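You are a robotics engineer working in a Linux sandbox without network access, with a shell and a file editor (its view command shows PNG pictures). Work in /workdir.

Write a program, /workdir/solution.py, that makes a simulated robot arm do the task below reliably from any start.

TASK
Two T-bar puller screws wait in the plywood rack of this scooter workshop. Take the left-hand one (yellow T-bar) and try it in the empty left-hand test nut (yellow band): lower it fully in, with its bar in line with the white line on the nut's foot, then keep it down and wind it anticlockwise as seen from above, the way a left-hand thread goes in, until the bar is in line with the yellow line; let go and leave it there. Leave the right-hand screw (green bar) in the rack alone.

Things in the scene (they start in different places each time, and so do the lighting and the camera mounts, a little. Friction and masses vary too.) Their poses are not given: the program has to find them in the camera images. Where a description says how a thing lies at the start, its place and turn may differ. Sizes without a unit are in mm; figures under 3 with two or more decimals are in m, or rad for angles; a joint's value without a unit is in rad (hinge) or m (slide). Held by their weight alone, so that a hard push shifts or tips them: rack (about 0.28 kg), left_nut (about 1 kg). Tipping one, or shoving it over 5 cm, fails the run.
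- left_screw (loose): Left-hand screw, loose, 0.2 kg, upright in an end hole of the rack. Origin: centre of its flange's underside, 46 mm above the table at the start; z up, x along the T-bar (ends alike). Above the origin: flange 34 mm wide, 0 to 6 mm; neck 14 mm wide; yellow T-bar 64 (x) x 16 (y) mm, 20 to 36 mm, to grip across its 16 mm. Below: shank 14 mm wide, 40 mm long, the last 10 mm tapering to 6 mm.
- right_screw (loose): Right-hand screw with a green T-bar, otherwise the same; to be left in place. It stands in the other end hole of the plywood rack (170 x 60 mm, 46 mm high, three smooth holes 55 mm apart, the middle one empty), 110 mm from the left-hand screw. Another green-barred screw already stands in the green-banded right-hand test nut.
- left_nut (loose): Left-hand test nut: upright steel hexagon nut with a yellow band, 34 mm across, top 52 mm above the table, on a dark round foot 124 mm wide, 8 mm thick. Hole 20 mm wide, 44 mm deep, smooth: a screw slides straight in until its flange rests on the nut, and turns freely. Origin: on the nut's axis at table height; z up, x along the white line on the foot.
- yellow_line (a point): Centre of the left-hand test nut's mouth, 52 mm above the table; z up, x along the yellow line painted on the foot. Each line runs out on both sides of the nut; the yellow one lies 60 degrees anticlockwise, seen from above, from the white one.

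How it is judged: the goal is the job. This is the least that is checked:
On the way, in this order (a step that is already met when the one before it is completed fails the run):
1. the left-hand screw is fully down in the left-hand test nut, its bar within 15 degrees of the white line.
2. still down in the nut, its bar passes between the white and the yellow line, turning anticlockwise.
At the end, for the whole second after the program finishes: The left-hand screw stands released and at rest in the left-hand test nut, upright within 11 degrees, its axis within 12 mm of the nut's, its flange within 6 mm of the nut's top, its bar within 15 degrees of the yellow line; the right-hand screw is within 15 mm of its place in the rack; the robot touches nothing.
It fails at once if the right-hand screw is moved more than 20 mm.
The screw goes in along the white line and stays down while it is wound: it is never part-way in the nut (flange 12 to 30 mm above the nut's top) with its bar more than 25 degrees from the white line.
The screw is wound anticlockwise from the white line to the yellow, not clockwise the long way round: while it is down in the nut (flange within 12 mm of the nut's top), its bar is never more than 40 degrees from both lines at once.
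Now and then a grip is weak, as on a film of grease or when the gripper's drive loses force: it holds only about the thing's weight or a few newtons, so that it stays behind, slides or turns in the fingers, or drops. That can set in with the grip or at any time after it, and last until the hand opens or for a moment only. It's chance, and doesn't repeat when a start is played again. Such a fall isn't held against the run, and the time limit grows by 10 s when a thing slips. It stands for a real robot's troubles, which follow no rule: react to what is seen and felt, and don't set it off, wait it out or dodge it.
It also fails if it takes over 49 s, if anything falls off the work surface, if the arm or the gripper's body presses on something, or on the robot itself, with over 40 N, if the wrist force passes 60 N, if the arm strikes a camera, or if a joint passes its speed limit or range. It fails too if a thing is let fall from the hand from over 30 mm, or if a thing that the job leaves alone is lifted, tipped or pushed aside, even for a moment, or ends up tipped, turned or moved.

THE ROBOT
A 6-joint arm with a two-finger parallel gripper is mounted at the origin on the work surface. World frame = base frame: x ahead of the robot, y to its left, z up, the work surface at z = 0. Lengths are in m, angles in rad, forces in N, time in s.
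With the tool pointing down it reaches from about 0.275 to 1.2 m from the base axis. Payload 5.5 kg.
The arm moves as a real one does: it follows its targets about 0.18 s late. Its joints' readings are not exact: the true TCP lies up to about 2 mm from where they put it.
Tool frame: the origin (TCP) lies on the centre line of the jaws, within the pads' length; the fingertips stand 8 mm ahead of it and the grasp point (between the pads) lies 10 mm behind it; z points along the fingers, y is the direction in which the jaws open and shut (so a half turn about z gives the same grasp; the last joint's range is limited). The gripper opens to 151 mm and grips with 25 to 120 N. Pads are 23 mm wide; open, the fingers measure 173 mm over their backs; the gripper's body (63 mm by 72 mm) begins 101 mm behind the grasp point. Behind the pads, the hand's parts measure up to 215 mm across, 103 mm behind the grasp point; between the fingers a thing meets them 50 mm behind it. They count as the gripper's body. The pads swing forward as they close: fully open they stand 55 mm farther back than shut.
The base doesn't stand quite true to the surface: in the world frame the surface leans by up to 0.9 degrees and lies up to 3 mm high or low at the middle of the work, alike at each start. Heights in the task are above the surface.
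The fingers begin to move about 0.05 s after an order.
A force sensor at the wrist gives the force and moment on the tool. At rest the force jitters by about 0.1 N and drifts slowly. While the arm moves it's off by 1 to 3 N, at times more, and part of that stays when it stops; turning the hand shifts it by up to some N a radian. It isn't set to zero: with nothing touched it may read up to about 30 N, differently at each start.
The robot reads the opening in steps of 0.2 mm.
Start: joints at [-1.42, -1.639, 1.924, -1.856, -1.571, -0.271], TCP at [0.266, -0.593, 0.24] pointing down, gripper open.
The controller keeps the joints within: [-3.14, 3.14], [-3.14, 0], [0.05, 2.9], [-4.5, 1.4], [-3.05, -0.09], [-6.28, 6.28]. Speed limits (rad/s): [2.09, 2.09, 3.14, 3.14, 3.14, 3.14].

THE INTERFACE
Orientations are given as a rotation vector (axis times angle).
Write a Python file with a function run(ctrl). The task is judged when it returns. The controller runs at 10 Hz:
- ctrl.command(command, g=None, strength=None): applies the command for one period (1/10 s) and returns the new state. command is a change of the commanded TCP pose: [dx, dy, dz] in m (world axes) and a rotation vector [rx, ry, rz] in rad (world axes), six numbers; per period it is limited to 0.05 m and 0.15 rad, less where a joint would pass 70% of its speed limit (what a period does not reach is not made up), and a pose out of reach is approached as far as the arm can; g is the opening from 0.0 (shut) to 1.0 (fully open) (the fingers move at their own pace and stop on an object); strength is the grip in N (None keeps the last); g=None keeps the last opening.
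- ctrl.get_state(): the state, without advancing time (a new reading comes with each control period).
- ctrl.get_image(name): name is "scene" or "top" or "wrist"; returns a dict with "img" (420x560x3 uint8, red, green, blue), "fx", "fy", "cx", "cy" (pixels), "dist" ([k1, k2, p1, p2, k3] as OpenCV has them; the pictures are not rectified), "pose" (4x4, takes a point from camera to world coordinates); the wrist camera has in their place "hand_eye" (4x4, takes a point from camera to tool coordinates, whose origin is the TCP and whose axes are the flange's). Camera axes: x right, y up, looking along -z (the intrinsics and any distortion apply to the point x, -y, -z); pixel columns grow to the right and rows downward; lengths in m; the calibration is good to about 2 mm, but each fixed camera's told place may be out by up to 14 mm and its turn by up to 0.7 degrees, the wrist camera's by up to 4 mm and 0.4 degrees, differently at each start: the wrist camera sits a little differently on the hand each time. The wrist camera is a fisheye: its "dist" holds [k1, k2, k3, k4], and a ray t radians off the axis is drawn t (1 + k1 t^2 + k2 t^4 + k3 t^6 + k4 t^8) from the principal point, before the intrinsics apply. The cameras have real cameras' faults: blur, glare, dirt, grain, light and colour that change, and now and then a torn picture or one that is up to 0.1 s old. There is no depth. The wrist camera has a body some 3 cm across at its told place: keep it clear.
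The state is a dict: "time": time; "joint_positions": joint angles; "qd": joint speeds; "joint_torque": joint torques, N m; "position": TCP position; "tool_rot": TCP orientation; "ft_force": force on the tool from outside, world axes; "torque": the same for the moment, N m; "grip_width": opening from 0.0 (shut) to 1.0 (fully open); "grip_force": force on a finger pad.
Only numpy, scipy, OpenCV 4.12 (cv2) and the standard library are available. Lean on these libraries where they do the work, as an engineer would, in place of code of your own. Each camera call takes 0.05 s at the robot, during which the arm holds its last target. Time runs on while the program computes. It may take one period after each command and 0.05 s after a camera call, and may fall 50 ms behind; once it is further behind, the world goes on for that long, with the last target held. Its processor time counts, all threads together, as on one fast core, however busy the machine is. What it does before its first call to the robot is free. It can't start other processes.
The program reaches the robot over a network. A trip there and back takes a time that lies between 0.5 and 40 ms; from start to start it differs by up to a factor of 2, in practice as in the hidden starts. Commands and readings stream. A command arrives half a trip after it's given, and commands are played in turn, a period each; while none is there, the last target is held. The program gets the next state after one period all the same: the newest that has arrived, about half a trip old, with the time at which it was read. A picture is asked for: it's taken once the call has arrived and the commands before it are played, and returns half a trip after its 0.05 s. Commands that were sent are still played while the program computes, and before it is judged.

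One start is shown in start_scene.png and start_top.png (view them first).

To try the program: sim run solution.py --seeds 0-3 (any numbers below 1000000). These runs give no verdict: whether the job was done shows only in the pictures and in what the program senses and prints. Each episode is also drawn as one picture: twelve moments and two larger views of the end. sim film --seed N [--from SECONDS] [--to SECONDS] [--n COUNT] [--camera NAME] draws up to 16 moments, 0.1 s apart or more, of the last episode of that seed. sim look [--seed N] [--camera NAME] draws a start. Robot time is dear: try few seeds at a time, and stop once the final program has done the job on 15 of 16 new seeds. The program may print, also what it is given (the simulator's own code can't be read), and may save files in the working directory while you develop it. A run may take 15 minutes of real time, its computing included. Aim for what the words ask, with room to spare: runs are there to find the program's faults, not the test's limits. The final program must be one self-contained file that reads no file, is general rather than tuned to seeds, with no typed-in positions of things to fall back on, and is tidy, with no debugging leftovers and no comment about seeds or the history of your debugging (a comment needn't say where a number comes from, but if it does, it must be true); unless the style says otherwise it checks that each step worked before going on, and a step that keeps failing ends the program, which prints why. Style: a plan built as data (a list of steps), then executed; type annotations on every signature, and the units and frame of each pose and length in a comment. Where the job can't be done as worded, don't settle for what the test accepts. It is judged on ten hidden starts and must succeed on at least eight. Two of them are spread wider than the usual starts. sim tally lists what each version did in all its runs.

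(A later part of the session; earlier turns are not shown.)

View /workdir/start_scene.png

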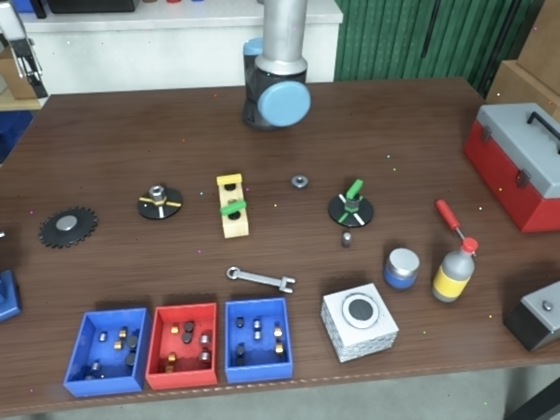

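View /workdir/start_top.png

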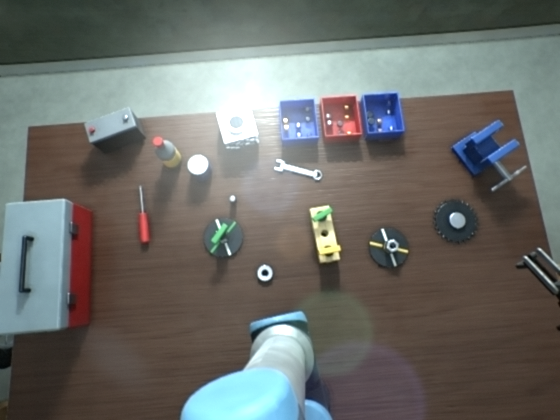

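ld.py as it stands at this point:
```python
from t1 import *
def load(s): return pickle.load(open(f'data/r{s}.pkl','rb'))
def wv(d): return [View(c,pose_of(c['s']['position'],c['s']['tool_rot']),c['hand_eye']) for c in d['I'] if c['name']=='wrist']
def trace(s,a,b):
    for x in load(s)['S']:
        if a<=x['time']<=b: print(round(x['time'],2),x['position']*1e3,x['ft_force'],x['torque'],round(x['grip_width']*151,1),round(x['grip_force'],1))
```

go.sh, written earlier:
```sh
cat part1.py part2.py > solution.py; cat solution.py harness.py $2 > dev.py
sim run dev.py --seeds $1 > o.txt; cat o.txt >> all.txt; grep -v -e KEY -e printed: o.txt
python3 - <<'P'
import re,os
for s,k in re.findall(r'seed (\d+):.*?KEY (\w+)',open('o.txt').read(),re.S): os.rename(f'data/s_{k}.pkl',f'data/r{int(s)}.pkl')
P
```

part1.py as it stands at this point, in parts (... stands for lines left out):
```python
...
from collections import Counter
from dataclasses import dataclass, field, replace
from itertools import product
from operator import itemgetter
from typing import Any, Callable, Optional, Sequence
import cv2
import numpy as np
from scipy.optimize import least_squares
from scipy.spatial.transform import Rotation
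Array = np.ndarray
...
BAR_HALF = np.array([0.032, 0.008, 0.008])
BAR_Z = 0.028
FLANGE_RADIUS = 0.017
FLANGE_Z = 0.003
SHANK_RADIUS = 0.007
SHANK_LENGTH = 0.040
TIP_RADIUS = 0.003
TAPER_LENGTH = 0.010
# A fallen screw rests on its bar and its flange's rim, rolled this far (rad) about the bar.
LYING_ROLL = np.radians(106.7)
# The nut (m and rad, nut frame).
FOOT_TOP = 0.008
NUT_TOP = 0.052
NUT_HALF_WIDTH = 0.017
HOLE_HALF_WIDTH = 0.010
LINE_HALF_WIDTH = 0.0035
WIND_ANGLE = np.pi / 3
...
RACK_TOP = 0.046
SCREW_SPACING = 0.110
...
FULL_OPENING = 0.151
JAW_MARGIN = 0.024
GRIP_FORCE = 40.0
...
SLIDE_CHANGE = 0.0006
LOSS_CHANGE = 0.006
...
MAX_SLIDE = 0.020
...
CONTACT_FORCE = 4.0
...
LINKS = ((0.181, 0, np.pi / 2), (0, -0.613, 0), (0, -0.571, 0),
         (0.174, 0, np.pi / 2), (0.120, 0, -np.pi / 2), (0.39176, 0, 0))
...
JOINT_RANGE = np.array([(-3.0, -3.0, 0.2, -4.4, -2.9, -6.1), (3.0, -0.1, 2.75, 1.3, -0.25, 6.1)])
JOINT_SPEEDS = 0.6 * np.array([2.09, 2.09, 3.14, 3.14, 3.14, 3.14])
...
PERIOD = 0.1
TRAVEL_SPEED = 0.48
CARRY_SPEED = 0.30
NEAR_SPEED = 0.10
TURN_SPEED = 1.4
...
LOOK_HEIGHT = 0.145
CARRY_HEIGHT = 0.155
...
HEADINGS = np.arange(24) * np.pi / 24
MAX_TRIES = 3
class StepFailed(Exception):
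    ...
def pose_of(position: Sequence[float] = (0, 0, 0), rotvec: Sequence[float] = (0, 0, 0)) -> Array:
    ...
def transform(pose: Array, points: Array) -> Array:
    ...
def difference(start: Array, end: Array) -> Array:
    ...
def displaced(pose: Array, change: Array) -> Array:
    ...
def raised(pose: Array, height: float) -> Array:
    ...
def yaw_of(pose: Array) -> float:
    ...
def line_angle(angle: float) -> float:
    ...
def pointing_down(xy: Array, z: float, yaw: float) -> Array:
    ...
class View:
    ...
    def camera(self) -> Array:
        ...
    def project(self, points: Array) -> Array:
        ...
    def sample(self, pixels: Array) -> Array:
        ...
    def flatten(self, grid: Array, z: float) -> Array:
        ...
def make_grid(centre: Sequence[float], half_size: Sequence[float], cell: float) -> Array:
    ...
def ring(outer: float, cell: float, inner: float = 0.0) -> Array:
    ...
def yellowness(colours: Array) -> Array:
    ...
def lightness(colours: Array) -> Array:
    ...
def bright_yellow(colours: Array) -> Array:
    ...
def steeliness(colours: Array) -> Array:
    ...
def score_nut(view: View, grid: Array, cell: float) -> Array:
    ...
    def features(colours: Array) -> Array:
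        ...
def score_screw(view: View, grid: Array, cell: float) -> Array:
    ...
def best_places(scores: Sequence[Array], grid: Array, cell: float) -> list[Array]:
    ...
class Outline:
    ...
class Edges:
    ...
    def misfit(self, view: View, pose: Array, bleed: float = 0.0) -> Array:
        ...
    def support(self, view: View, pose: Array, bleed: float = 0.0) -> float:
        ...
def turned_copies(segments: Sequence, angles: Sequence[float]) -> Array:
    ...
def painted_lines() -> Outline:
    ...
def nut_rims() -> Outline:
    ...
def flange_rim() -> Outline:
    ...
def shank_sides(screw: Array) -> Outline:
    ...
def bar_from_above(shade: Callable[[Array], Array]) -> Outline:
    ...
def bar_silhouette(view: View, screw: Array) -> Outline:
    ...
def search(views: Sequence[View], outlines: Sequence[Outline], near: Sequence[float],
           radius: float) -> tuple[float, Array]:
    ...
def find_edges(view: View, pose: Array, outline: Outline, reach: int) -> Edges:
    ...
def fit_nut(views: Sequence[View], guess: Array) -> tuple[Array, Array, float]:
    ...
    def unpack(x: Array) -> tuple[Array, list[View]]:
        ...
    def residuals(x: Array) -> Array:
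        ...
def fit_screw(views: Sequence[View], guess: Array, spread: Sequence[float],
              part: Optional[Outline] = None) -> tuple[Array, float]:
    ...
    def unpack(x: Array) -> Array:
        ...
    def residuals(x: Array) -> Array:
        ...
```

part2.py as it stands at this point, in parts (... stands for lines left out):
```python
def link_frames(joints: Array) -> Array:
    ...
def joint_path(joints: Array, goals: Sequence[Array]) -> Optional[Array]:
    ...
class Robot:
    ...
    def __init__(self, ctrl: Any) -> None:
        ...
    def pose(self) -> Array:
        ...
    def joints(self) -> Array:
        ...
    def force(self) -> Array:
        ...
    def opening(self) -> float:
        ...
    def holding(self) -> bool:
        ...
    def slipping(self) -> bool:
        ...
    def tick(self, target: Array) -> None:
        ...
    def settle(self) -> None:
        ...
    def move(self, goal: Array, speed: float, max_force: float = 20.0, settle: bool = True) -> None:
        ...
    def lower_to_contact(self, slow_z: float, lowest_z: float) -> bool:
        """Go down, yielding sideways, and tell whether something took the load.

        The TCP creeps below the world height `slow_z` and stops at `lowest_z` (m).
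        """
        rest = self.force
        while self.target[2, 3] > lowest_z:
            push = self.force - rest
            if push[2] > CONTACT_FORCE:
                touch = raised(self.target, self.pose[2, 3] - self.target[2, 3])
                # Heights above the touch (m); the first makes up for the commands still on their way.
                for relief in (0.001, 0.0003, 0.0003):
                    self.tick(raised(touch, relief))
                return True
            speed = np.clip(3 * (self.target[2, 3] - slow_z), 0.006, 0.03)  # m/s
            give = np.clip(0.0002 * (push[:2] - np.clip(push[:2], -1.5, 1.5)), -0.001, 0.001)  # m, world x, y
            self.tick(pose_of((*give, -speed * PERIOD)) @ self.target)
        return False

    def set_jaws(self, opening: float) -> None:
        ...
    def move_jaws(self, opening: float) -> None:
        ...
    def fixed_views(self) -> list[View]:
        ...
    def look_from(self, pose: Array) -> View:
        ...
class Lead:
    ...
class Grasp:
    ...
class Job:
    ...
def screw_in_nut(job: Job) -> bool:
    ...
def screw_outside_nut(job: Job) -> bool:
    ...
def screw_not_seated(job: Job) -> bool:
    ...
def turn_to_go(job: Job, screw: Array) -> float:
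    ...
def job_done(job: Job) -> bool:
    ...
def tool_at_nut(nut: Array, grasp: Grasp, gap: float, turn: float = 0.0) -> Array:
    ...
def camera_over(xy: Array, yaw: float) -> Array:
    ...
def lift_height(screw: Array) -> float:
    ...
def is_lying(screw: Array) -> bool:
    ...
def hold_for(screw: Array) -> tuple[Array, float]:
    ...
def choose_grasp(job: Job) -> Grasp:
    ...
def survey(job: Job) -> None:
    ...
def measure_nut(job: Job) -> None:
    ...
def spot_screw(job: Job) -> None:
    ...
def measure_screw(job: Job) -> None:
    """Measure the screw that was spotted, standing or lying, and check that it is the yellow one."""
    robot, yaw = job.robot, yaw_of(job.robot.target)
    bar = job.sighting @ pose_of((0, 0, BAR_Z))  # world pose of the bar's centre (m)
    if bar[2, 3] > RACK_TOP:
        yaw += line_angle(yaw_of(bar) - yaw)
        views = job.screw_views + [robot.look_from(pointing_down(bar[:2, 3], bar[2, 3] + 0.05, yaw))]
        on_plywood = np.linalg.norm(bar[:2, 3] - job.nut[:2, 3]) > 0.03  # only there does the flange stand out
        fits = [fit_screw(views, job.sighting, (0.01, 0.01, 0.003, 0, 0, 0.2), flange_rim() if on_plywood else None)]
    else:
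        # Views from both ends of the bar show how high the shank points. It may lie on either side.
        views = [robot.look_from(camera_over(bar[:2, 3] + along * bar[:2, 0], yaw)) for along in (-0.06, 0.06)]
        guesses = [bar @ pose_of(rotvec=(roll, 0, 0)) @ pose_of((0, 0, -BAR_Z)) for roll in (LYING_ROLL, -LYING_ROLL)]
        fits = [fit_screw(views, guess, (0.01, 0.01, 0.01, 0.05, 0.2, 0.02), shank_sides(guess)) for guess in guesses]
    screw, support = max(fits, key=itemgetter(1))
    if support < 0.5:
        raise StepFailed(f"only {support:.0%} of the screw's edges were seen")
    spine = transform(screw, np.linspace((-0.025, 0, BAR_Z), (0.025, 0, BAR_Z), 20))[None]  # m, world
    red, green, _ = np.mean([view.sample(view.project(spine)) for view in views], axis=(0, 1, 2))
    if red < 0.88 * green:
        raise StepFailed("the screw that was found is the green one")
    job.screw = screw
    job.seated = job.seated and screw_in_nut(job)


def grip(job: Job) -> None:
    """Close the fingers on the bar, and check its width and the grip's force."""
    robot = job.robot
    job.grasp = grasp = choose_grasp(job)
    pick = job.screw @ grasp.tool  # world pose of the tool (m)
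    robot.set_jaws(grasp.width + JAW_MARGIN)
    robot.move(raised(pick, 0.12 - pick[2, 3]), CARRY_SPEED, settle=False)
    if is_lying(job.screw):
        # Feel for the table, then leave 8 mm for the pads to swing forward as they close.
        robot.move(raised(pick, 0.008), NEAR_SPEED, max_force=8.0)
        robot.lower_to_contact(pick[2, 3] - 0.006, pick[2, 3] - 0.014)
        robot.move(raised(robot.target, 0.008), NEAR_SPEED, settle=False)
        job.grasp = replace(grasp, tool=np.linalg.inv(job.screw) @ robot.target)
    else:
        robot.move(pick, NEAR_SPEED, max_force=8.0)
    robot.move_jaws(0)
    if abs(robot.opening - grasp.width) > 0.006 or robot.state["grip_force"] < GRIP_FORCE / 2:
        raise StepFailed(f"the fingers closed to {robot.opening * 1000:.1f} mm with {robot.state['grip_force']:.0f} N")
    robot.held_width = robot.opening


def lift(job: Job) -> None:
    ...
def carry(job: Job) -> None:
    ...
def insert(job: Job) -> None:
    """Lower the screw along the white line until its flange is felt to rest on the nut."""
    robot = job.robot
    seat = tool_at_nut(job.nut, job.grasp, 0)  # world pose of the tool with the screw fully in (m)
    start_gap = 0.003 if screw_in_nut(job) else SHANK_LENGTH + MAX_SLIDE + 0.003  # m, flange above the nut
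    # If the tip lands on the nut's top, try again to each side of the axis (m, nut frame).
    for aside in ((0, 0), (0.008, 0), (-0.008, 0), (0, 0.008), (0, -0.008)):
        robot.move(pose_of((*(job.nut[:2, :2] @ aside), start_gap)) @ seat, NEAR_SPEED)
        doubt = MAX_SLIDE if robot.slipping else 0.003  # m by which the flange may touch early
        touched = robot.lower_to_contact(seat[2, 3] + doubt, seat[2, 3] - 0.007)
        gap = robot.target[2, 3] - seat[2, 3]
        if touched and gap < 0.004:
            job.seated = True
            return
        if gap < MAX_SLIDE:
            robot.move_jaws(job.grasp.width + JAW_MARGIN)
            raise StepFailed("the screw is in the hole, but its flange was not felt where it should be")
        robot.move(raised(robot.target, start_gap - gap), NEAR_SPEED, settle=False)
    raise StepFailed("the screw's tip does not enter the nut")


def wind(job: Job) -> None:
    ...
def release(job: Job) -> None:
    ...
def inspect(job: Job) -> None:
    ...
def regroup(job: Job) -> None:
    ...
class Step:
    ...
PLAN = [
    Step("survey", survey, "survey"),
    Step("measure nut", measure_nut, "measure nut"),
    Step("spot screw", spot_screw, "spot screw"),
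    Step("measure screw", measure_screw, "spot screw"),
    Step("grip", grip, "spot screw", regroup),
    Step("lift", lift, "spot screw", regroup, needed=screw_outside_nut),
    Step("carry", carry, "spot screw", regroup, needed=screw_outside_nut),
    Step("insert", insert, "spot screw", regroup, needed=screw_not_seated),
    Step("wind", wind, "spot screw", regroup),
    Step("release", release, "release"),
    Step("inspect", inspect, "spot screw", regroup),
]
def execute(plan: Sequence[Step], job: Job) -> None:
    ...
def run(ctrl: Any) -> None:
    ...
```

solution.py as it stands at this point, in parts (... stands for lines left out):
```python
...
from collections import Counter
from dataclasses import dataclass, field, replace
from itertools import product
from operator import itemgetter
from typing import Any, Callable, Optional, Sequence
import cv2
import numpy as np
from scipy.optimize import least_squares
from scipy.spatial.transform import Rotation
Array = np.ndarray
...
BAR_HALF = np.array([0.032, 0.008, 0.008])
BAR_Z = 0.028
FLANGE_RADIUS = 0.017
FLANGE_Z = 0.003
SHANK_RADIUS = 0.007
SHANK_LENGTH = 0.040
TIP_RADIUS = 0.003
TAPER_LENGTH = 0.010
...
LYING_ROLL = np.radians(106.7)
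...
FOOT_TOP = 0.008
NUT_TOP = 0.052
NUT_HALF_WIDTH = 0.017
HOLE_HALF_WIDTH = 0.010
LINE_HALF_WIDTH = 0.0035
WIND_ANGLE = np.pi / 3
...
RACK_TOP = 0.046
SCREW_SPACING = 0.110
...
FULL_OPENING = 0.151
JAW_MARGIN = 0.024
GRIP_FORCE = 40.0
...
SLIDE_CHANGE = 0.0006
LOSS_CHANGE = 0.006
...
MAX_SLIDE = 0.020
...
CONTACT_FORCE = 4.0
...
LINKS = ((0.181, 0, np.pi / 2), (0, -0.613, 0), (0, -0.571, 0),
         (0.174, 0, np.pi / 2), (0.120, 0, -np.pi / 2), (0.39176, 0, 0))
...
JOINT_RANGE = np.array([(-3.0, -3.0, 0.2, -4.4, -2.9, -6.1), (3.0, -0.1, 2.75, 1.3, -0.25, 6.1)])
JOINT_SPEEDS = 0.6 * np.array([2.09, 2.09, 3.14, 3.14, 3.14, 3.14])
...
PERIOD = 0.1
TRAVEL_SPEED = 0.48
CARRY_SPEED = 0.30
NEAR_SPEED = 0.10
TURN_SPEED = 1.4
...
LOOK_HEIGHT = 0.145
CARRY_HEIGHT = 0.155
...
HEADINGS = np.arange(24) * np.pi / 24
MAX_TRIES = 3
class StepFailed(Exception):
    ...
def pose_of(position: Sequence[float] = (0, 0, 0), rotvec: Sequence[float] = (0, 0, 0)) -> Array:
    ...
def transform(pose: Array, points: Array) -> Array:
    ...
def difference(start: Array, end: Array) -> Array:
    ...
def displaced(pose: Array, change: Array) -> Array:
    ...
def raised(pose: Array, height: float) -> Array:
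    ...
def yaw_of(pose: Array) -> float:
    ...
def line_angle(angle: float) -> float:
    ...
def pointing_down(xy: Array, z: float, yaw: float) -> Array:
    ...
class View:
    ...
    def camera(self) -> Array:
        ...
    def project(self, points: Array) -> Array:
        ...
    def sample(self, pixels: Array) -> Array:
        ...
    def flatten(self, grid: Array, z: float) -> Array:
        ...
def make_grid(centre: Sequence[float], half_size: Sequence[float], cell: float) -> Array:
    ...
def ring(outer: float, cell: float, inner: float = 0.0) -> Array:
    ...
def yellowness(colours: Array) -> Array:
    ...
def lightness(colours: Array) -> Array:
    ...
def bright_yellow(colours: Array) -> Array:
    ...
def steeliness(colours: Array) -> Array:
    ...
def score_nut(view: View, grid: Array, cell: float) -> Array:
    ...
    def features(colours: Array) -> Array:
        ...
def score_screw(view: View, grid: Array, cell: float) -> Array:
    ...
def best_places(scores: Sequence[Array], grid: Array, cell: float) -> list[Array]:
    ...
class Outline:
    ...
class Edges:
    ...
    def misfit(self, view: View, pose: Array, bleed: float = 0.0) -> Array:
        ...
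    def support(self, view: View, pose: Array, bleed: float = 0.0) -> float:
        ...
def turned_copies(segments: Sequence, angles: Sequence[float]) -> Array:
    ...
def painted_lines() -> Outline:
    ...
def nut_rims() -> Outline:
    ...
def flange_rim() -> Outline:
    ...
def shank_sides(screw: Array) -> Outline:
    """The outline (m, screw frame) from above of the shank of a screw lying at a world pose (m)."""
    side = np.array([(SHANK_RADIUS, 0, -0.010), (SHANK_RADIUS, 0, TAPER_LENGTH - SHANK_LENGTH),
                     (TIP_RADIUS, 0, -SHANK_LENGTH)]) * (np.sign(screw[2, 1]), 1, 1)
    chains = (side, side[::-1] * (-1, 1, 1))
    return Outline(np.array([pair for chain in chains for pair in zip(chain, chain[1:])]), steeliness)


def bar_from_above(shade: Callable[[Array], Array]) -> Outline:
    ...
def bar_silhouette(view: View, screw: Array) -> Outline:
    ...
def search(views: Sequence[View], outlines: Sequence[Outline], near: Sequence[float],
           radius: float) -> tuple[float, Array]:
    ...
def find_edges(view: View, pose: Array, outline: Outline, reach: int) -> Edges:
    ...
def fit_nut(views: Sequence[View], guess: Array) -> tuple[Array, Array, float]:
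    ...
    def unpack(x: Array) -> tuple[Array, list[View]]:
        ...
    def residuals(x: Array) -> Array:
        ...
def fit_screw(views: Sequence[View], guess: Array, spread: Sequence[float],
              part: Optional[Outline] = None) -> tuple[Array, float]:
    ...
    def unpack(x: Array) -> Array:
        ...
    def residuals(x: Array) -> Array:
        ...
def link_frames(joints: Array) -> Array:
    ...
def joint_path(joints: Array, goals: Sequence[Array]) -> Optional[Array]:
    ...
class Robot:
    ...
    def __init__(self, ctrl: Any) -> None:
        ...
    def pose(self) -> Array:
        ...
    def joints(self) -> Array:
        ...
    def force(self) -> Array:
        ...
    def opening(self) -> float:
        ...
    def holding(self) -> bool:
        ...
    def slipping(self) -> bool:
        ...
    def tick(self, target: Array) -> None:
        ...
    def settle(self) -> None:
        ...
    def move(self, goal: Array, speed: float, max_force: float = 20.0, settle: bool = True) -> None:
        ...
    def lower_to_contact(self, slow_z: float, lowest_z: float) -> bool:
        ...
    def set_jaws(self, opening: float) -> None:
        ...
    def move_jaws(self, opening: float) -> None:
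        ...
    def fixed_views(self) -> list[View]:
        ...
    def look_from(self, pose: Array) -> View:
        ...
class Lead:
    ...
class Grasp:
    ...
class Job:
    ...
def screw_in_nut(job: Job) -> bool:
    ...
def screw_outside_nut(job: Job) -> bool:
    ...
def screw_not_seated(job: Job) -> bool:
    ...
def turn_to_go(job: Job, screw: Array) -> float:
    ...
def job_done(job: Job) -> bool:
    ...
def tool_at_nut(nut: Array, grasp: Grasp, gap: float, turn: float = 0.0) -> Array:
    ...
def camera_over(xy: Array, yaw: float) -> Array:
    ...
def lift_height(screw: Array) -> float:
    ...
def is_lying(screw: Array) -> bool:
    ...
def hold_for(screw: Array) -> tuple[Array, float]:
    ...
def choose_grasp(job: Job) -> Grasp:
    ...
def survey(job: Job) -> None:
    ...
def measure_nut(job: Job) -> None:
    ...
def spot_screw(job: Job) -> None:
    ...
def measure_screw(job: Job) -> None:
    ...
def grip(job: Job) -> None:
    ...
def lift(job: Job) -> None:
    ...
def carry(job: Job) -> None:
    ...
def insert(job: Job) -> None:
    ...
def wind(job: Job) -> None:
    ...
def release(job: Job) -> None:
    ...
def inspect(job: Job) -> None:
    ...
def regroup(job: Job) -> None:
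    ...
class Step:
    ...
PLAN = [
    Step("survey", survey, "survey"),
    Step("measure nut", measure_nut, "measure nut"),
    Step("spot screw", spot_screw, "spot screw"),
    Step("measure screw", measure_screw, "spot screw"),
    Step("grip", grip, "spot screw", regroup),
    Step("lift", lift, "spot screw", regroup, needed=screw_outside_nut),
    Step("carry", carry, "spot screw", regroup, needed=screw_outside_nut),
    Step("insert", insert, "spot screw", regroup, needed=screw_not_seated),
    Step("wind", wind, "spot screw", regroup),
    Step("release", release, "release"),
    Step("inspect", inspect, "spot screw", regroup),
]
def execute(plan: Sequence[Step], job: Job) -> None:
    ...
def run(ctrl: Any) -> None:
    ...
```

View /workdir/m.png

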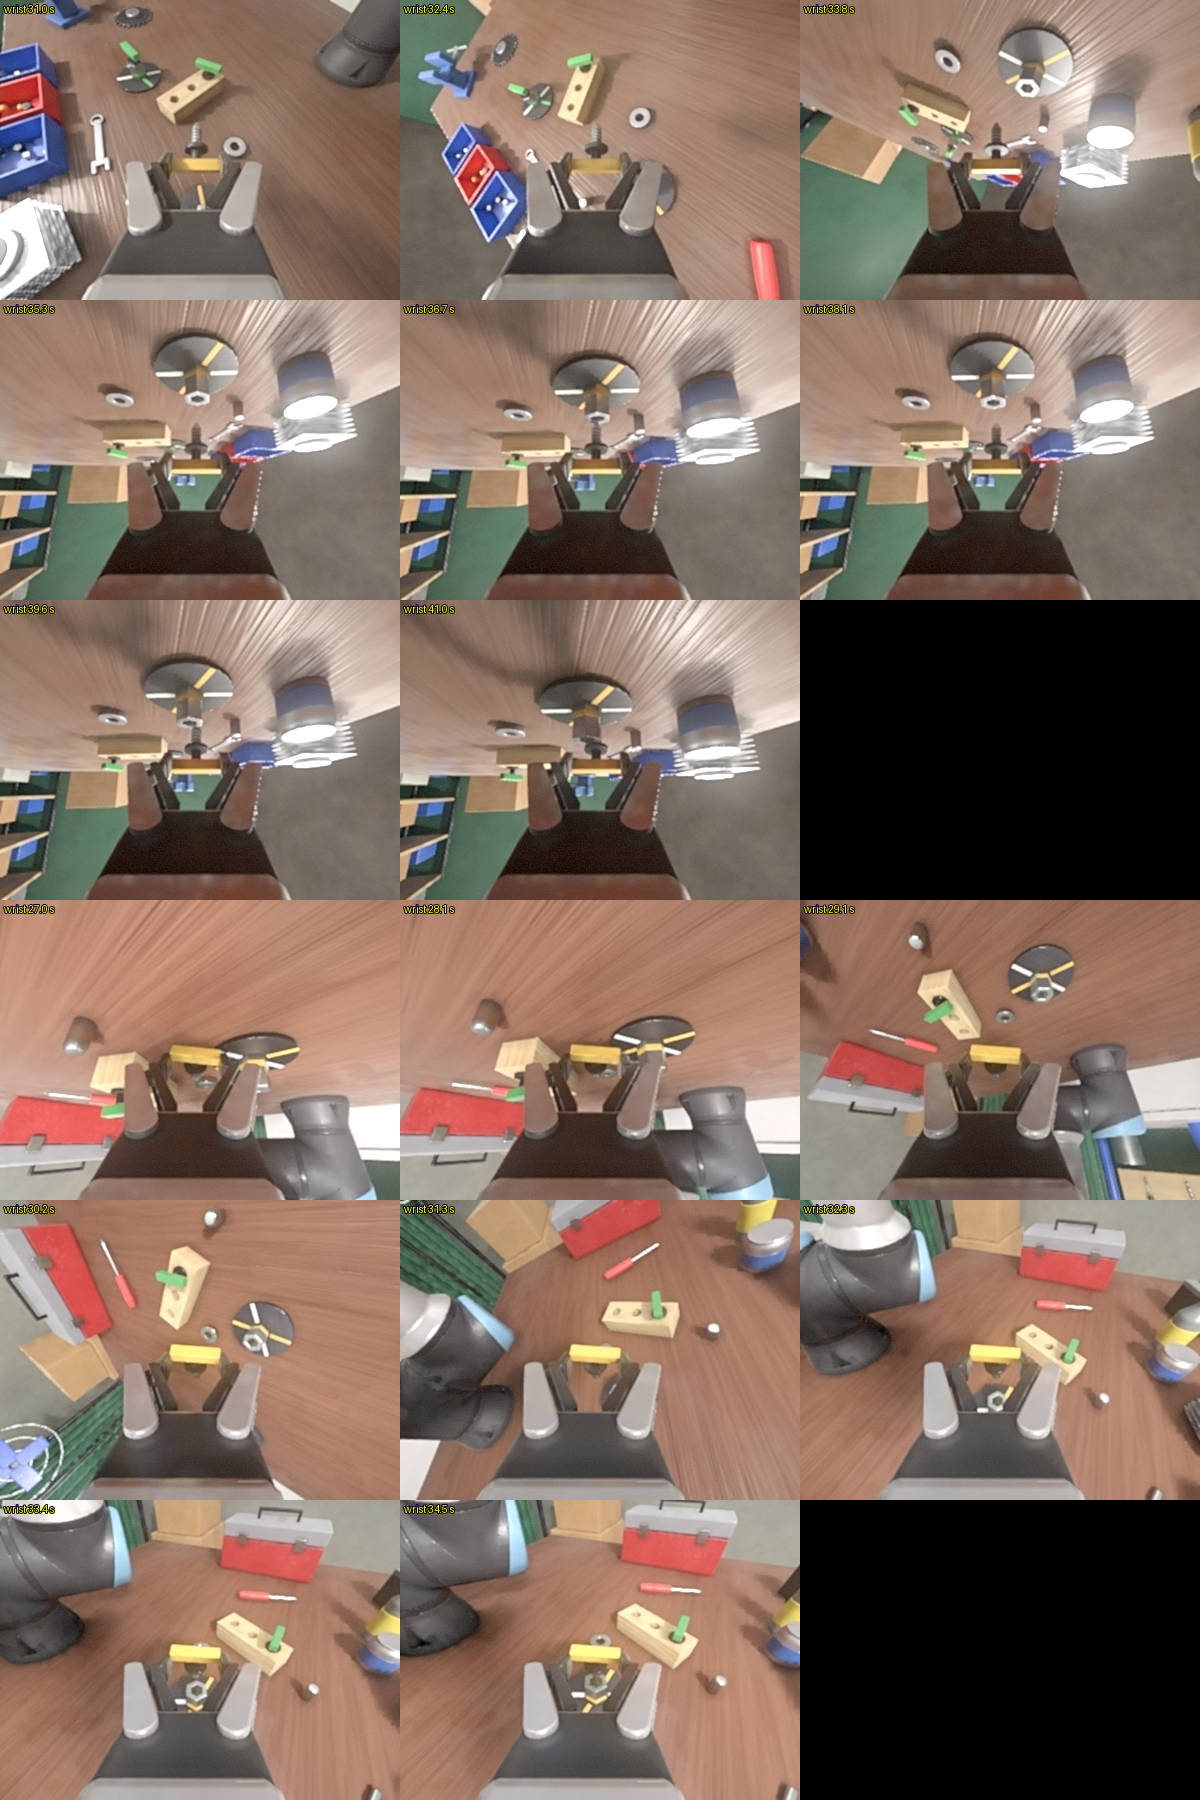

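```bash
cd /workdir; for s in 13 14 15 16 17; do cp data/r$s.pkl data/r8$s.pkl; done; python3 - <<'E'
s=open('part1.py').read()
s=s.replace('''    chains = (side, side[::-1] * (-1, 1, 1))
    return Outline(np.array([pair for chain in chains for pair in zip(chain, chain[1:])]), steeliness)''','''    corners = np.concatenate([side, side[::-1] * (-1, 1, 1)])
    return Outline(np.stack([corners[:-1], corners[1:]], axis=1), steeliness)''')
open('part1.py','w').write(s)
E
cat part1.py part2.py > solution.py; cat > t4.py <<'E'
from ld import *
cv2.setNumThreads(1);O=[]
for s,k in((813,1),(814,1),(815,1),(815,3),(815,5),(816,1)):
    vs,g,r=load(s)['F'][k];S=[View(*v) for v in vs];bar=g@pose_of((0,0,BAR_Z),(-LYING_ROLL,0,0));R=[]
    for roll in np.radians([92,107,122,-92,-107,-122]):
        g=bar@pose_of(rotvec=(roll,0,0))@pose_of((0,0,-BAR_Z));g,_=fit_screw(S,g,(.01,.01,.01,0,.2,.05));sw,q=fit_screw(S,g,(.01,.01,.01,.15,.2,.1),shank_sides(g));R.append((q,sw))
        print(s,transform(sw,np.array([0,0,BAR_Z]))*1e3,Rotation.from_matrix(sw[:3,:3]).as_euler('xyz',degrees=True),round(q,2))
    sw=max(R,key=itemgetter(0))[1];print()
    O+=[draw(v,sw,np.concatenate([bar_silhouette(v,sw).segments,shank_sides(sw).segments]),55) for v in S]
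cv2.imwrite('m.png',np.vstack([np.hstack(O[k:k+4]) for k in range(0,12,4)]))
E
OPENBLAS_NUM_THREADS=1 python3 t4.py
```

View /workdir/m.png

```text
813 [533.03   7.06  11.49] [112.53   1.69 126.77] 0.49
813 [533.41   6.6   13.32] [116.93  -3.18 127.17] 0.48
813 [533.24   6.81  12.39] [117.58   0.06 126.97] 0.51
813 [533.63   6.94   9.64] [-108.88   -2.78  127.  ] 0.75
813 [533.59   6.96   9.99] [-109.72   -4.29  127.45] 0.77
813 [533.56   6.98  10.05] [-110.57   -4.25  127.31] 0.72

814 [570.37 142.93  11.73] [ 99.15  -6.76 153.46] 0.76
814 [570.33 142.93  11.67] [101.24  -4.93 153.73] 0.72
814 [570.34 142.87  11.8 ] [102.88  -4.27 153.77] 0.7
814 [570.26 143.3   17.29] [-108.61    4.52  154.  ] 0.64
814 [570.32 143.27  17.49] [-110.64    3.18  153.97] 0.64
814 [570.26 143.29  17.36] [-111.95    3.17  154.04] 0.65

815 [699.84 156.79   9.99] [106.55   1.84   2.49] 0.69
815 [699.83 156.85   9.76] [107.31   1.84   2.49] 0.68
815 [699.84 156.81   9.77] [107.37   2.04   2.51] 0.68
815 [699.88 156.55  10.79] [-76.37   4.99   1.58] 0.51
815 [682.89 155.63   6.53] [-110.62    2.23   -0.57] 0.37
815 [699.52 156.18  10.43] [-115.     -6.78    1.72] 0.49

815 [699.26 155.83  19.6 ] [ 92.86 -12.17   1.47] 0.73
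815 [699.38 157.71  -7.12] [131.52   0.91   2.8 ] 0.65
815 [699.57 156.37  -7.63] [130.93   3.25   5.02] 0.55
815 [699.97 156.4   12.22] [-102.64   -6.74    1.85] 0.58
815 [699.74 153.95  15.73] [-103.62   -8.65   -6.89] 0.38
815 [700.2  151.75  11.38] [-114.03   -3.46    2.01] 0.32

815 [700.35 156.03  13.21] [ 109.41    5.26 -177.32] 0.61
815 [700.33 156.02  12.33] [ 110.87    2.43 -177.83] 0.61
815 [699.86 156.96  15.54] [ 136.39   17.28 -179.18] 0.49
815 [700.32 156.43  11.84] [-105.49    0.07 -177.44] 0.8
815 [700.32 156.43  11.81] [-106.29    0.46 -177.49] 0.8
815 [700.65 156.51  11.8 ] [-116.01   -1.59 -178.13] 0.58

816 [526.07  44.47  10.54] [102.26   3.92  51.15] 0.75
816 [526.03  44.48  10.58] [102.95   3.58  51.1 ] 0.76
816 [526.04  44.42  10.05] [104.78   1.64  51.03] 0.73
816 [526.33  44.42   5.59] [-97.09  -3.45  50.53] 0.63
816 [526.41  44.45  10.99] [-112.92   -2.08   50.95] 0.62
816 [526.52  44.48  12.2 ] [-115.86   -0.47   51.15] 0.64
```

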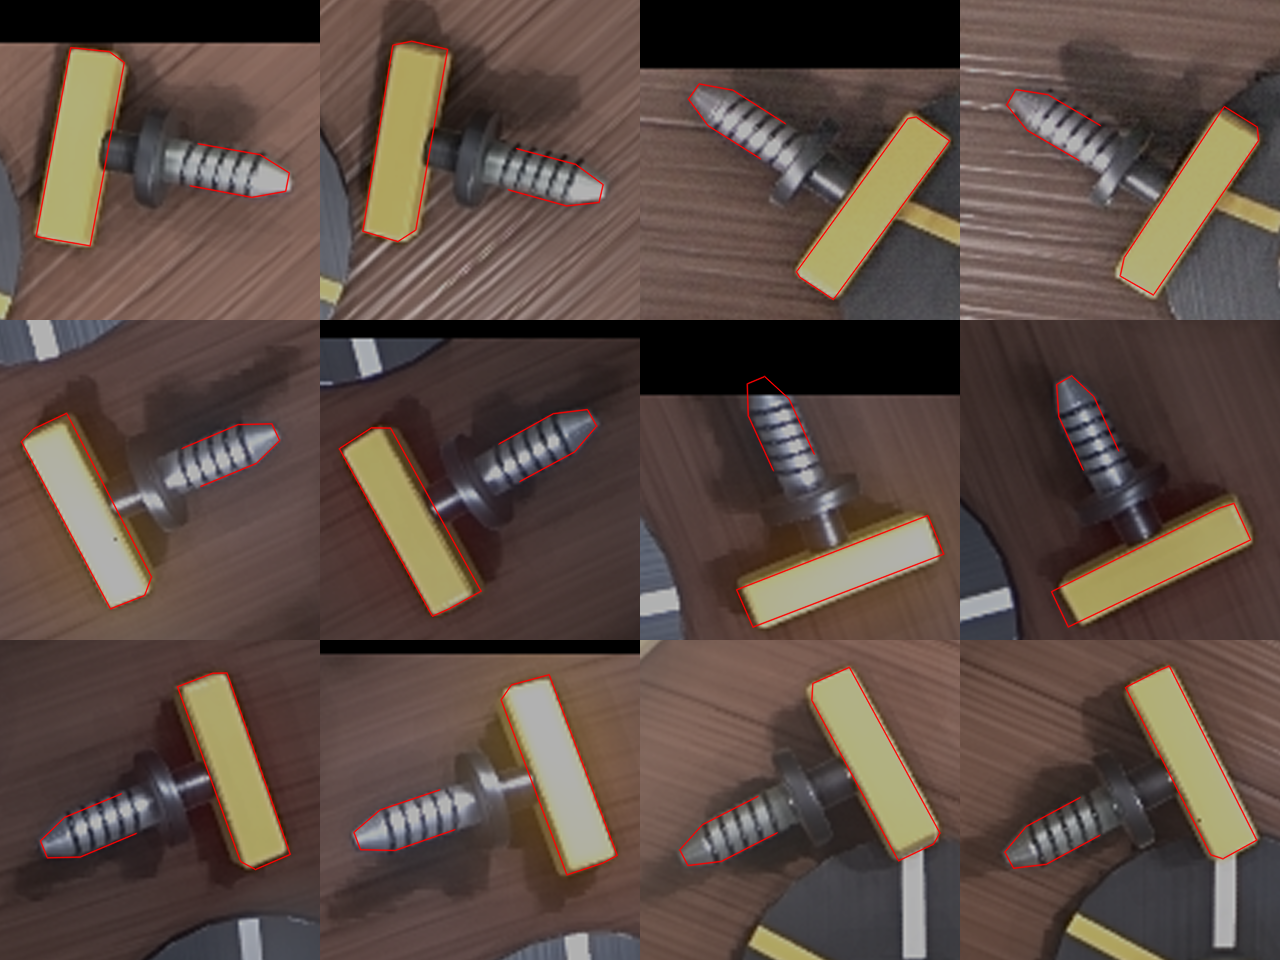

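```bash
cd /workdir; python3 - <<'E'
s=open('part1.py').read()
s=s.replace('''# A fallen screw rests on its bar and its flange's rim, rolled this far (rad) about the bar.
LYING_ROLL = np.radians(106.7)''','''# A fallen screw rests on its bar and its flange's rim, rolled (rad) either way about the bar:
# 107 degrees on the flat, less with the bar propped up.
LYING_ROLLS = np.radians([107, 95, -107, -95])''')
s+='''

def fit_lying_screw(views: Sequence[View], bar: Array) -> tuple[Array, float]:
    """World pose (m) and support of a fallen screw, from a rough world pose (m) of its level bar's centre."""
    fits = []
    for roll in LYING_ROLLS:
        guess = bar @ pose_of(rotvec=(roll, 0, 0)) @ pose_of((0, 0, -BAR_Z))
        guess, _ = fit_screw(views, guess, (0.01, 0.01, 0.01, 0, 0.2, 0.05))
        fits.append(fit_screw(views, guess, (0.01, 0.01, 0.01, 0.15, 0.2, 0.05), shank_sides(guess)))
    return max(fits, key=itemgetter(1))
'''
open('part1.py','w').write(s)
s=open('part2.py').read()
a=s.index("        fits = [fit_screw(views, job.sighting"); b=s.index("        raise StepFailed(f\"only {support:.0%} of the screw's")
s=s[:a]+'''        screw, support = fit_screw(views, job.sighting, (0.01, 0.01, 0.003, 0, 0, 0.2),
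                                   flange_rim() if on_plywood else None)
    else:
        # Views from beyond both ends of the bar (m along it) show how high the shank points.
        views = [robot.look_from(pointing_down(bar[:2, 3] + along * bar[:2, 0], LOOK_HEIGHT, yaw))
                 for along in (-0.06, 0.06)]
        screw, support = fit_lying_screw(views, bar)
    if support < 0.55:
'''+s[b:]
s=s.replace("0.006, 0.03)  # m/s","0.006, 0.02)  # m/s")
a=s.index("    start_gap = 0.003 if"); b=s.index("        touched = ")
s=s[:a]+'''    swing = np.cross(seat[:3, 1], (0, 0, 1))  # world direction in which the tip goes if the screw turns in the pads
    for aside in (0, 0.008, -0.008):  # m along that direction; the later ones if the tip lands on the nut's top
        doubt = MAX_SLIDE if robot.slipping else 0.002  # m by which the screw may hang lower than gripped
        start_gap = 0.003 if screw_in_nut(job) else SHANK_LENGTH + doubt + 0.008  # m, flange above the nut
        robot.move(pose_of(aside * swing) @ raised(seat, start_gap), NEAR_SPEED, max_force=10.0)
'''+s[b:]
s=s.replace("gap < 0.004","gap < 0.005")
s=s.replace("robot.lower_to_contact(pick[2, 3] - 0.006, pick[2, 3] - 0.014)","robot.lower_to_contact(pick[2, 3] - 0.002, pick[2, 3] - 0.012)")
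open('part2.py','w').write(s)
E
bash go.sh 14-16 xdrop.py; grep KEY o.txt
```

```text
seed 14: stopped at 49.00 s: out of time (49.0 s, 1.27 s of it while the program computed)
  peaks (forces smoothed over 0.04 s; joint_speed as a share of its limit): {'wrist_N': 27.7, 'joint_speed': 0.52}
    survey 0.0  ; [nut [578.6 190.4  -1.1] 14.8 [ 1.4 -0.1 -0.  -2.9  2.4 11.7] 0.97 ]
    measure nut 8.4  ; spot screw 11.4  ; [screw [529.9 -66.7  45.7] [  0.    0.  114.3] 0.91 ]
    measure screw 12.9  ; grip 15.1 (13.7) ; lift 16.5 (13.7) ; 17.9 s: 'carry' failed: the screw slipped out of the fingers
    spot screw 21.1  ; [screw [559.9 120.   25.3] [107.   -0.  154.4] 0.95 ]
    [screw [559.9 119.3  17.8] [ 98.   -1.5 154.4] 0.75 ]
    [screw [559.8 119.1  17. ] [ 95.   -1.2 154.6] 0.93 ]
    [screw [559.9 119.2  17.3] [ 96.8  -2.9 154.5] 0.76 ]
    [screw [583.6 168.8  22.7] [-107.    -1.8  154.7] 0.89 ]
    [screw [582.3 167.   30.2] [-116.6   -0.9  155.1] 0.58 ]
    [screw [584.1 169.9  12.5] [-95.   -2.1 155. ] 0.85 ]
    [screw [583.3 169.3  13.4] [-83.1  -3.3 154.3] 0.57 ]
seed 15: ran (47.82 s, 1.28 s of it while the program computed)
  peaks (forces smoothed over 0.04 s; joint_speed as a share of its limit): {'wrist_N': 17.36, 'joint_speed': 0.45}
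    survey 0.0  ; [nut [587.9 177.8  -0.1] 169.2 [-0.9  4.2 -0.  -3.3  6.7 12.4] 0.98 ]
    measure nut 8.4  ; spot screw 11.6  ; [screw [ 532.3 -130.7   46. ] [ 0.   0.  74.8] 0.89 ]
    measure screw 12.4  ; grip 14.5 (13.7) ; lift 15.9 (13.7) ; 17.4 s: 'carry' failed: the screw slipped out of the fingers
    spot screw 20.9  ; [screw [698.  181.7  20.2] [106.8   1.8  -9.6] 0.71 ]
    [screw [698.  181.2  19.4] [109.2   2.8  -9.1] 0.65 ]
    [screw [699.  183.2  13.2] [ 94.9   0.9 -11.3] 0.65 ]
    [screw [698.1 181.1  19.2] [108.8   2.3  -9.3] 0.64 ]
    [screw [689.8 128.7  16.1] [-106.9   -1.4   -8.1] 0.57 ]
    [screw [688.9 132.2  25. ] [-125.6   -3.9   -9.2] 0.37 ]
    [screw [688.4 133.9  13.6] [-94.9  -1.2  -8.2] 0.58 ]
    [screw [689.1 128.7   5.6] [-75.6  -0.7  -9. ] 0.42 ]
    measure screw 23.1  ; grip 30.0 (61.6) ; lift 31.7 (61.6) ; carry 35.3 (61.6) ; insert 40.6 (61.6) gap -2.2; wind 42.4 (61.6) ; release 44.5  ; [screw [586.6 179.5  51.7] [  -0.3   -0.2 -128.8] 1.0 ]
    inspect 46.4  ; Done: the bar stands 1.9 degrees off the yellow line
seed 16: ran (45.68 s, 1.27 s of it while the program computed)
  peaks (forces smoothed over 0.04 s; joint_speed as a share of its limit): {'wrist_N': 23.79, 'joint_speed': 0.52}
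    survey 0.0  ; [nut [452.5  -1.9   1.3] 24.4 [ 1.5  1.3  0.  -0.   5.1  9.8] 0.97 ]
    measure nut 7.8  ; spot screw 10.0  ; [screw [455.9 208.3  46.2] [ 0.  0. 72.] 0.9 ]
    measure screw 10.9  ; grip 13.1 (13.7) ; lift 14.5 (13.7) ; 15.7 s: 'carry' failed: the screw slipped out of the fingers
    spot screw 19.0  ; [screw [445.2   3.5  23.6] [107.   -0.1 155.2] 0.63 ]
    [screw [445.2   6.7  30.1] [120.6  -0.4 153.7] 0.46 ]
    [screw [444.2   2.8  16.5] [ 95.   -0.2 154.5] 0.66 ]
    [screw [442.9   4.8   8.9] [ 75.7  -2.8 152.3] 0.5 ]
    [screw [468.2  52.5  24.7] [-107.    -0.9  153.2] 0.8 ]
    [screw [468.   52.4  25.5] [-108.4   -0.4  153.1] 0.6 ]
    [screw [468.1  53.3  17.9] [-95.   -0.6 153.8] 0.71 ]
    [screw [468.   52.5  25.3] [-107.9   -0.4  153.2] 0.62 ]
    measure screw 21.2  ; grip 28.4 (62.3) ; lift 30.2 (62.3) ; carry 33.3 (62.3) ; insert 38.6 (62.3) gap -1.5; wind 40.4 (62.3) ; release 42.4  ; [screw [454.1  -2.2  53.2] [ 0.3  0.  84.4] 0.98 ]
    inspect 44.3  ; Done: the bar stands 0.0 degrees off the yellow line
seed 14 drawn, picture: /workdir/pics/film_54_14.png
seed 15 drawn, picture: /workdir/pics/film_54_15.png
seed 16 drawn, picture: /workdir/pics/film_54_16.png
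3 run
    measure screw 23.2  ; grip 30.1 (62.3) ; lift 31.8 (62.3) ; carry 35.0 (62.3) ; insert 44.0 (62.3) gap 0.8; wind 46.3 (62.3) ; release 48.3  ; KEY 12aa5436
    KEY 8bb2542e
    KEY 47ad707a
```

View /workdir/pics/film_54_14.png

```bash
cd /workdir; bash go.sh 7 | grep -v drawn; bash go.sh 0| grep -v drawn; bash go.sh 20-27 | grep -v drawn
```

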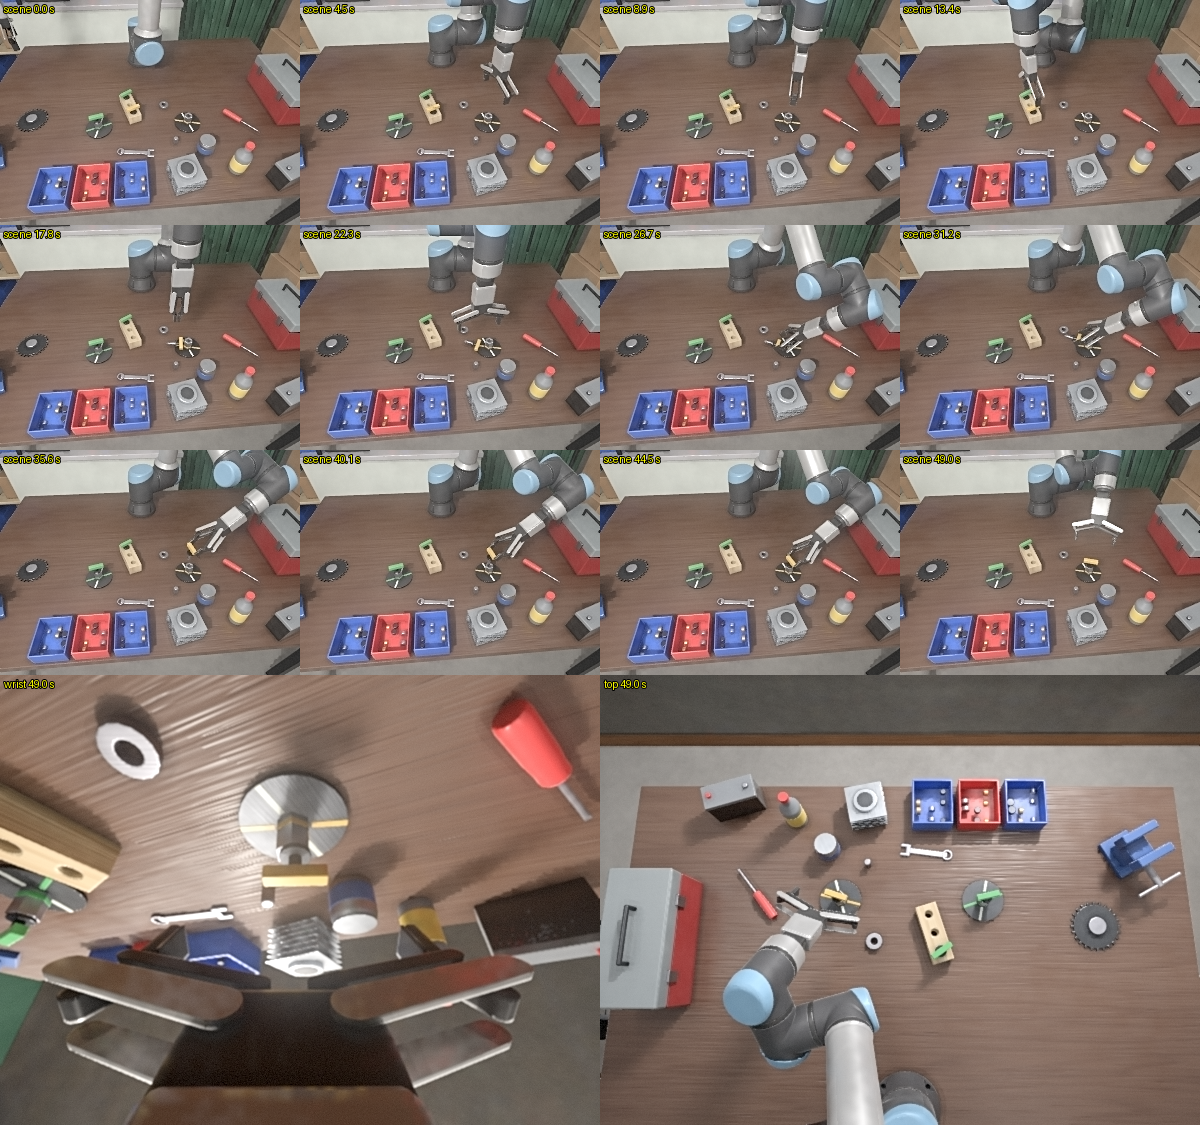

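```text
seed 7: ran (29.25 s, 0.85 s of it while the program computed)
  peaks (forces smoothed over 0.04 s; joint_speed as a share of its limit): {'wrist_N': 10.12, 'joint_speed': 0.42}
    survey 0.0  ; [nut [583.7 -84.9  -0.7] 22.2 [-0.2  2.1 -0.  -0.5  5.5 14.1] 0.97 ]
    measure nut 7.6  ; spot screw 10.6  ; [screw [513.3 318.5  44.6] [  0.    0.  116.1] 0.86 ]
    measure screw 12.2  ; grip 14.5 (13.7) ; lift 15.9 (13.7) ; carry 18.2 (13.7) ; insert 23.1 (13.7) gap 0.2; wind 24.9 (13.7) ; release 27.2  ; [screw [583.9 -84.1  51.1] [ 0.3  0.1 82.1] 0.93 ]
    inspect 27.9  ; Done: the bar stands 0.1 degrees off the yellow line
1 run
seed 0: ran (27.66 s, 0.83 s of it while the program computed)
  peaks (forces smoothed over 0.04 s; joint_speed as a share of its limit): {'wrist_N': 9.7, 'joint_speed': 0.41}
    survey 0.0  ; [nut [527.7 -10.7   1.4] 15.8 [ 1.6 -0.1  0.  -3.5  3.5 13.8] 0.79 ]
    measure nut 7.7  ; spot screw 10.1  ; [screw [614.8 197.7  44.2] [ 0.   0.  89.6] 0.88 ]
    measure screw 11.2  ; grip 13.4 (13.7) ; lift 14.8 (13.7) ; carry 16.4 (13.7) ; insert 21.5 (13.7) gap -1.2; wind 23.3 (13.7) ; release 25.6  ; [screw [528.   -9.6  53.3] [ 0.1 -0.  75.2] 0.79 ]
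    inspect 26.3  ; Done: the bar stands 0.5 degrees off the yellow line
1 run
seed 20: ran (30.58 s, 0.85 s of it while the program computed)
  peaks (forces smoothed over 0.04 s; joint_speed as a share of its limit): {'wrist_N': 9.16, 'joint_speed': 0.5}
    survey 0.0  ; [nut [540.7 270.4  -0.5] 33.3 [-0.2  1.1 -0.  -1.9  4.5 14.8] 0.96 ]
    measure nut 8.6  ; spot screw 12.2  ; [screw [ 522.3 -180.1   45.7] [ 0.   0.  91.6] 0.93 ]
    measure screw 13.4  ; grip 15.6 (13.7) ; lift 17.0 (13.7) ; carry 19.5 (13.7) ; insert 24.4 (13.7) gap 0.1; wind 26.2 (13.7) ; release 28.5  ; [screw [541.1 270.   51.3] [ 0.4 -0.1 93. ] 0.95 ]
    inspect 29.2  ; Done: the bar stands 0.3 degrees off the yellow line
seed 21: ran (28.24 s, 0.85 s of it while the program computed)
  peaks (forces smoothed over 0.04 s; joint_speed as a share of its limit): {'wrist_N': 9.5, 'joint_speed': 0.42}
    survey 0.0  ; [nut [ 611.3 -217.4   -1.2] 153.5 [-1.3  0.7 -0.   1.4  2.1 11.2] 0.99 ]
    measure nut 7.4  ; spot screw 10.3  ; [screw [516.7 175.1  45.1] [ 0.   0.  80.5] 0.92 ]
    measure screw 11.3  ; grip 13.4 (13.7) ; lift 14.8 (13.7) ; carry 17.1 (13.7) ; insert 22.1 (13.7) gap 0.8; wind 23.9 (13.7) ; release 26.1  ; [screw [ 611.6 -216.8   50.7] [  -0.1   -0.3 -147.5] 0.93 ]
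    inspect 26.9  ; Done: the bar stands 0.9 degrees off the yellow line
seed 22: ran (28.08 s, 0.85 s of it while the program computed)
  peaks (forces smoothed over 0.04 s; joint_speed as a share of its limit): {'wrist_N': 10.19, 'joint_speed': 0.44}
    survey 0.0  ; [nut [ 431.3 -181.4   -2. ] 23.3 [ 1.5  0.6 -0.  -0.3  0.9 13.1] 0.99 ]
    measure nut 7.2  ; spot screw 10.0  ; [screw [426.  205.3  43.4] [ 0.   0.  93.4] 0.97 ]
    measure screw 11.2  ; grip 13.4 (13.9) ; lift 14.8 (13.9) ; carry 17.0 (13.9) ; insert 21.9 (13.9) gap 0.7; wind 23.7 (13.9) ; release 26.0  ; [screw [ 431.3 -180.9   49.9] [ 0.2  0.1 83.3] 0.95 ]
    inspect 26.7  ; Done: the bar stands 0.0 degrees off the yellow line
seed 23: ran (28.05 s, 0.86 s of it while the program computed)
  peaks (forces smoothed over 0.04 s; joint_speed as a share of its limit): {'wrist_N': 10.86, 'joint_speed': 0.41}
    survey 0.0  ; [nut [621.4 -15.7   1. ] 160.7 [0.2 0.2 0.  0.6 6.5 6.9] 0.97 ]
    measure nut 7.9  ; spot screw 10.5  ; [screw [ 604.8 -153.4   46.3] [ 0.   0.  96.5] 0.9 ]
    measure screw 11.8  ; grip 14.1 (13.7) ; lift 15.5 (13.7) ; carry 16.9 (13.7) ; insert 21.9 (13.7) gap -0.3; wind 23.7 (13.7) ; release 26.0  ; [screw [621.7 -15.7  52.8] [  -0.1   -0.2 -139.5] 0.96 ]
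    inspect 26.7  ; Done: the bar stands 0.3 degrees off the yellow line
seed 24: ran (29.49 s, 0.8 s of it while the program computed)
  peaks (forces smoothed over 0.04 s; joint_speed as a share of its limit): {'wrist_N': 13.47, 'joint_speed': 0.41}
    survey 0.0  ; [nut [619.5  -1.4  -2.5] 151.6 [-3.1  4.2 -0.  -1.8  0.5 12.6] 0.92 ]
    measure nut 7.9  ; spot screw 10.9  ; [screw [ 514.4 -322.7   43.3] [ 0.   0.  47.2] 0.93 ]
    measure screw 12.4  ; grip 14.6 (13.9) ; lift 16.0 (13.9) ; carry 18.2 (13.9) ; insert 23.3 (13.9) gap -0.8; wind 25.1 (13.9) ; release 27.4  ; [screw [619.6  -1.4  49.6] [  -0.1   -0.2 -148.4] 0.61 ]
    inspect 28.1  ; Done: the bar stands 0.1 degrees off the yellow line
seed 25: ran (27.47 s, 0.83 s of it while the program computed)
  peaks (forces smoothed over 0.04 s; joint_speed as a share of its limit): {'wrist_N': 9.06, 'joint_speed': 0.42}
    survey 0.0  ; [nut [547.2  52.3  -0.9] 19.7 [ 1.6  2.5 -0.  -6.1  0.8 12.4] 0.97 ]
    measure nut 8.0  ; spot screw 10.3  ; [screw [434.8 240.8  45.6] [ 0.   0.  87.2] 0.9 ]
    measure screw 11.4  ; grip 13.6 (13.7) ; lift 15.0 (13.7) ; carry 16.5 (13.7) ; insert 21.3 (13.7) gap 0.7; wind 23.1 (13.7) ; release 25.4  ; [screw [547.2  52.1  50.8] [ 0.3  0.1 79.3] 1.0 ]
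    inspect 26.1  ; Done: the bar stands 0.4 degrees off the yellow line
seed 26: ran (28.77 s, 0.84 s of it while the program computed)
  peaks (forces smoothed over 0.04 s; joint_speed as a share of its limit): {'wrist_N': 9.5, 'joint_speed': 0.49}
    survey 0.0  ; [nut [500.  173.4  -0.7] 157.2 [ 2.   1.7 -0.  -1.9  7.   8.5] 0.98 ]
    measure nut 8.2  ; spot screw 11.2  ; [screw [ 527.4 -101.3   46. ] [  0.    0.  113.8] 0.89 ]
    measure screw 12.7  ; grip 14.9 (13.7) ; lift 16.3 (13.7) ; carry 17.9 (13.7) ; insert 22.6 (13.7) gap 1.2; wind 24.4 (13.7) ; release 26.7  ; [screw [500.7 173.4  51. ] [  -0.2   -0.2 -142.6] 0.89 ]
    inspect 27.4  ; Done: the bar stands 0.3 degrees off the yellow line
seed 27: ran (27.67 s, 0.84 s of it while the program computed)
  peaks (forces smoothed over 0.04 s; joint_speed as a share of its limit): {'wrist_N': 9.87, 'joint_speed': 0.41}
    survey 0.0  ; [nut [611.6 -36.2  -3. ] 159.3 [-0.4 -1.1 -0.   2.5  1.4 12.4] 0.96 ]
    measure nut 7.8  ; spot screw 10.3  ; [screw [ 492.6 -133.2   43.5] [ 0.   0.  98.4] 0.85 ]
    measure screw 11.6  ; grip 13.9 (13.9) ; lift 15.3 (13.9) ; carry 16.6 (13.9) ; insert 21.5 (13.9) gap 0.1; wind 23.3 (13.9) ; release 25.6  ; [screw [611.6 -36.6  48.8] [  -0.2   -0.3 -140.7] 0.91 ]
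    inspect 26.3  ; Done: the bar stands 0.0 degrees off the yellow line
8 run
```

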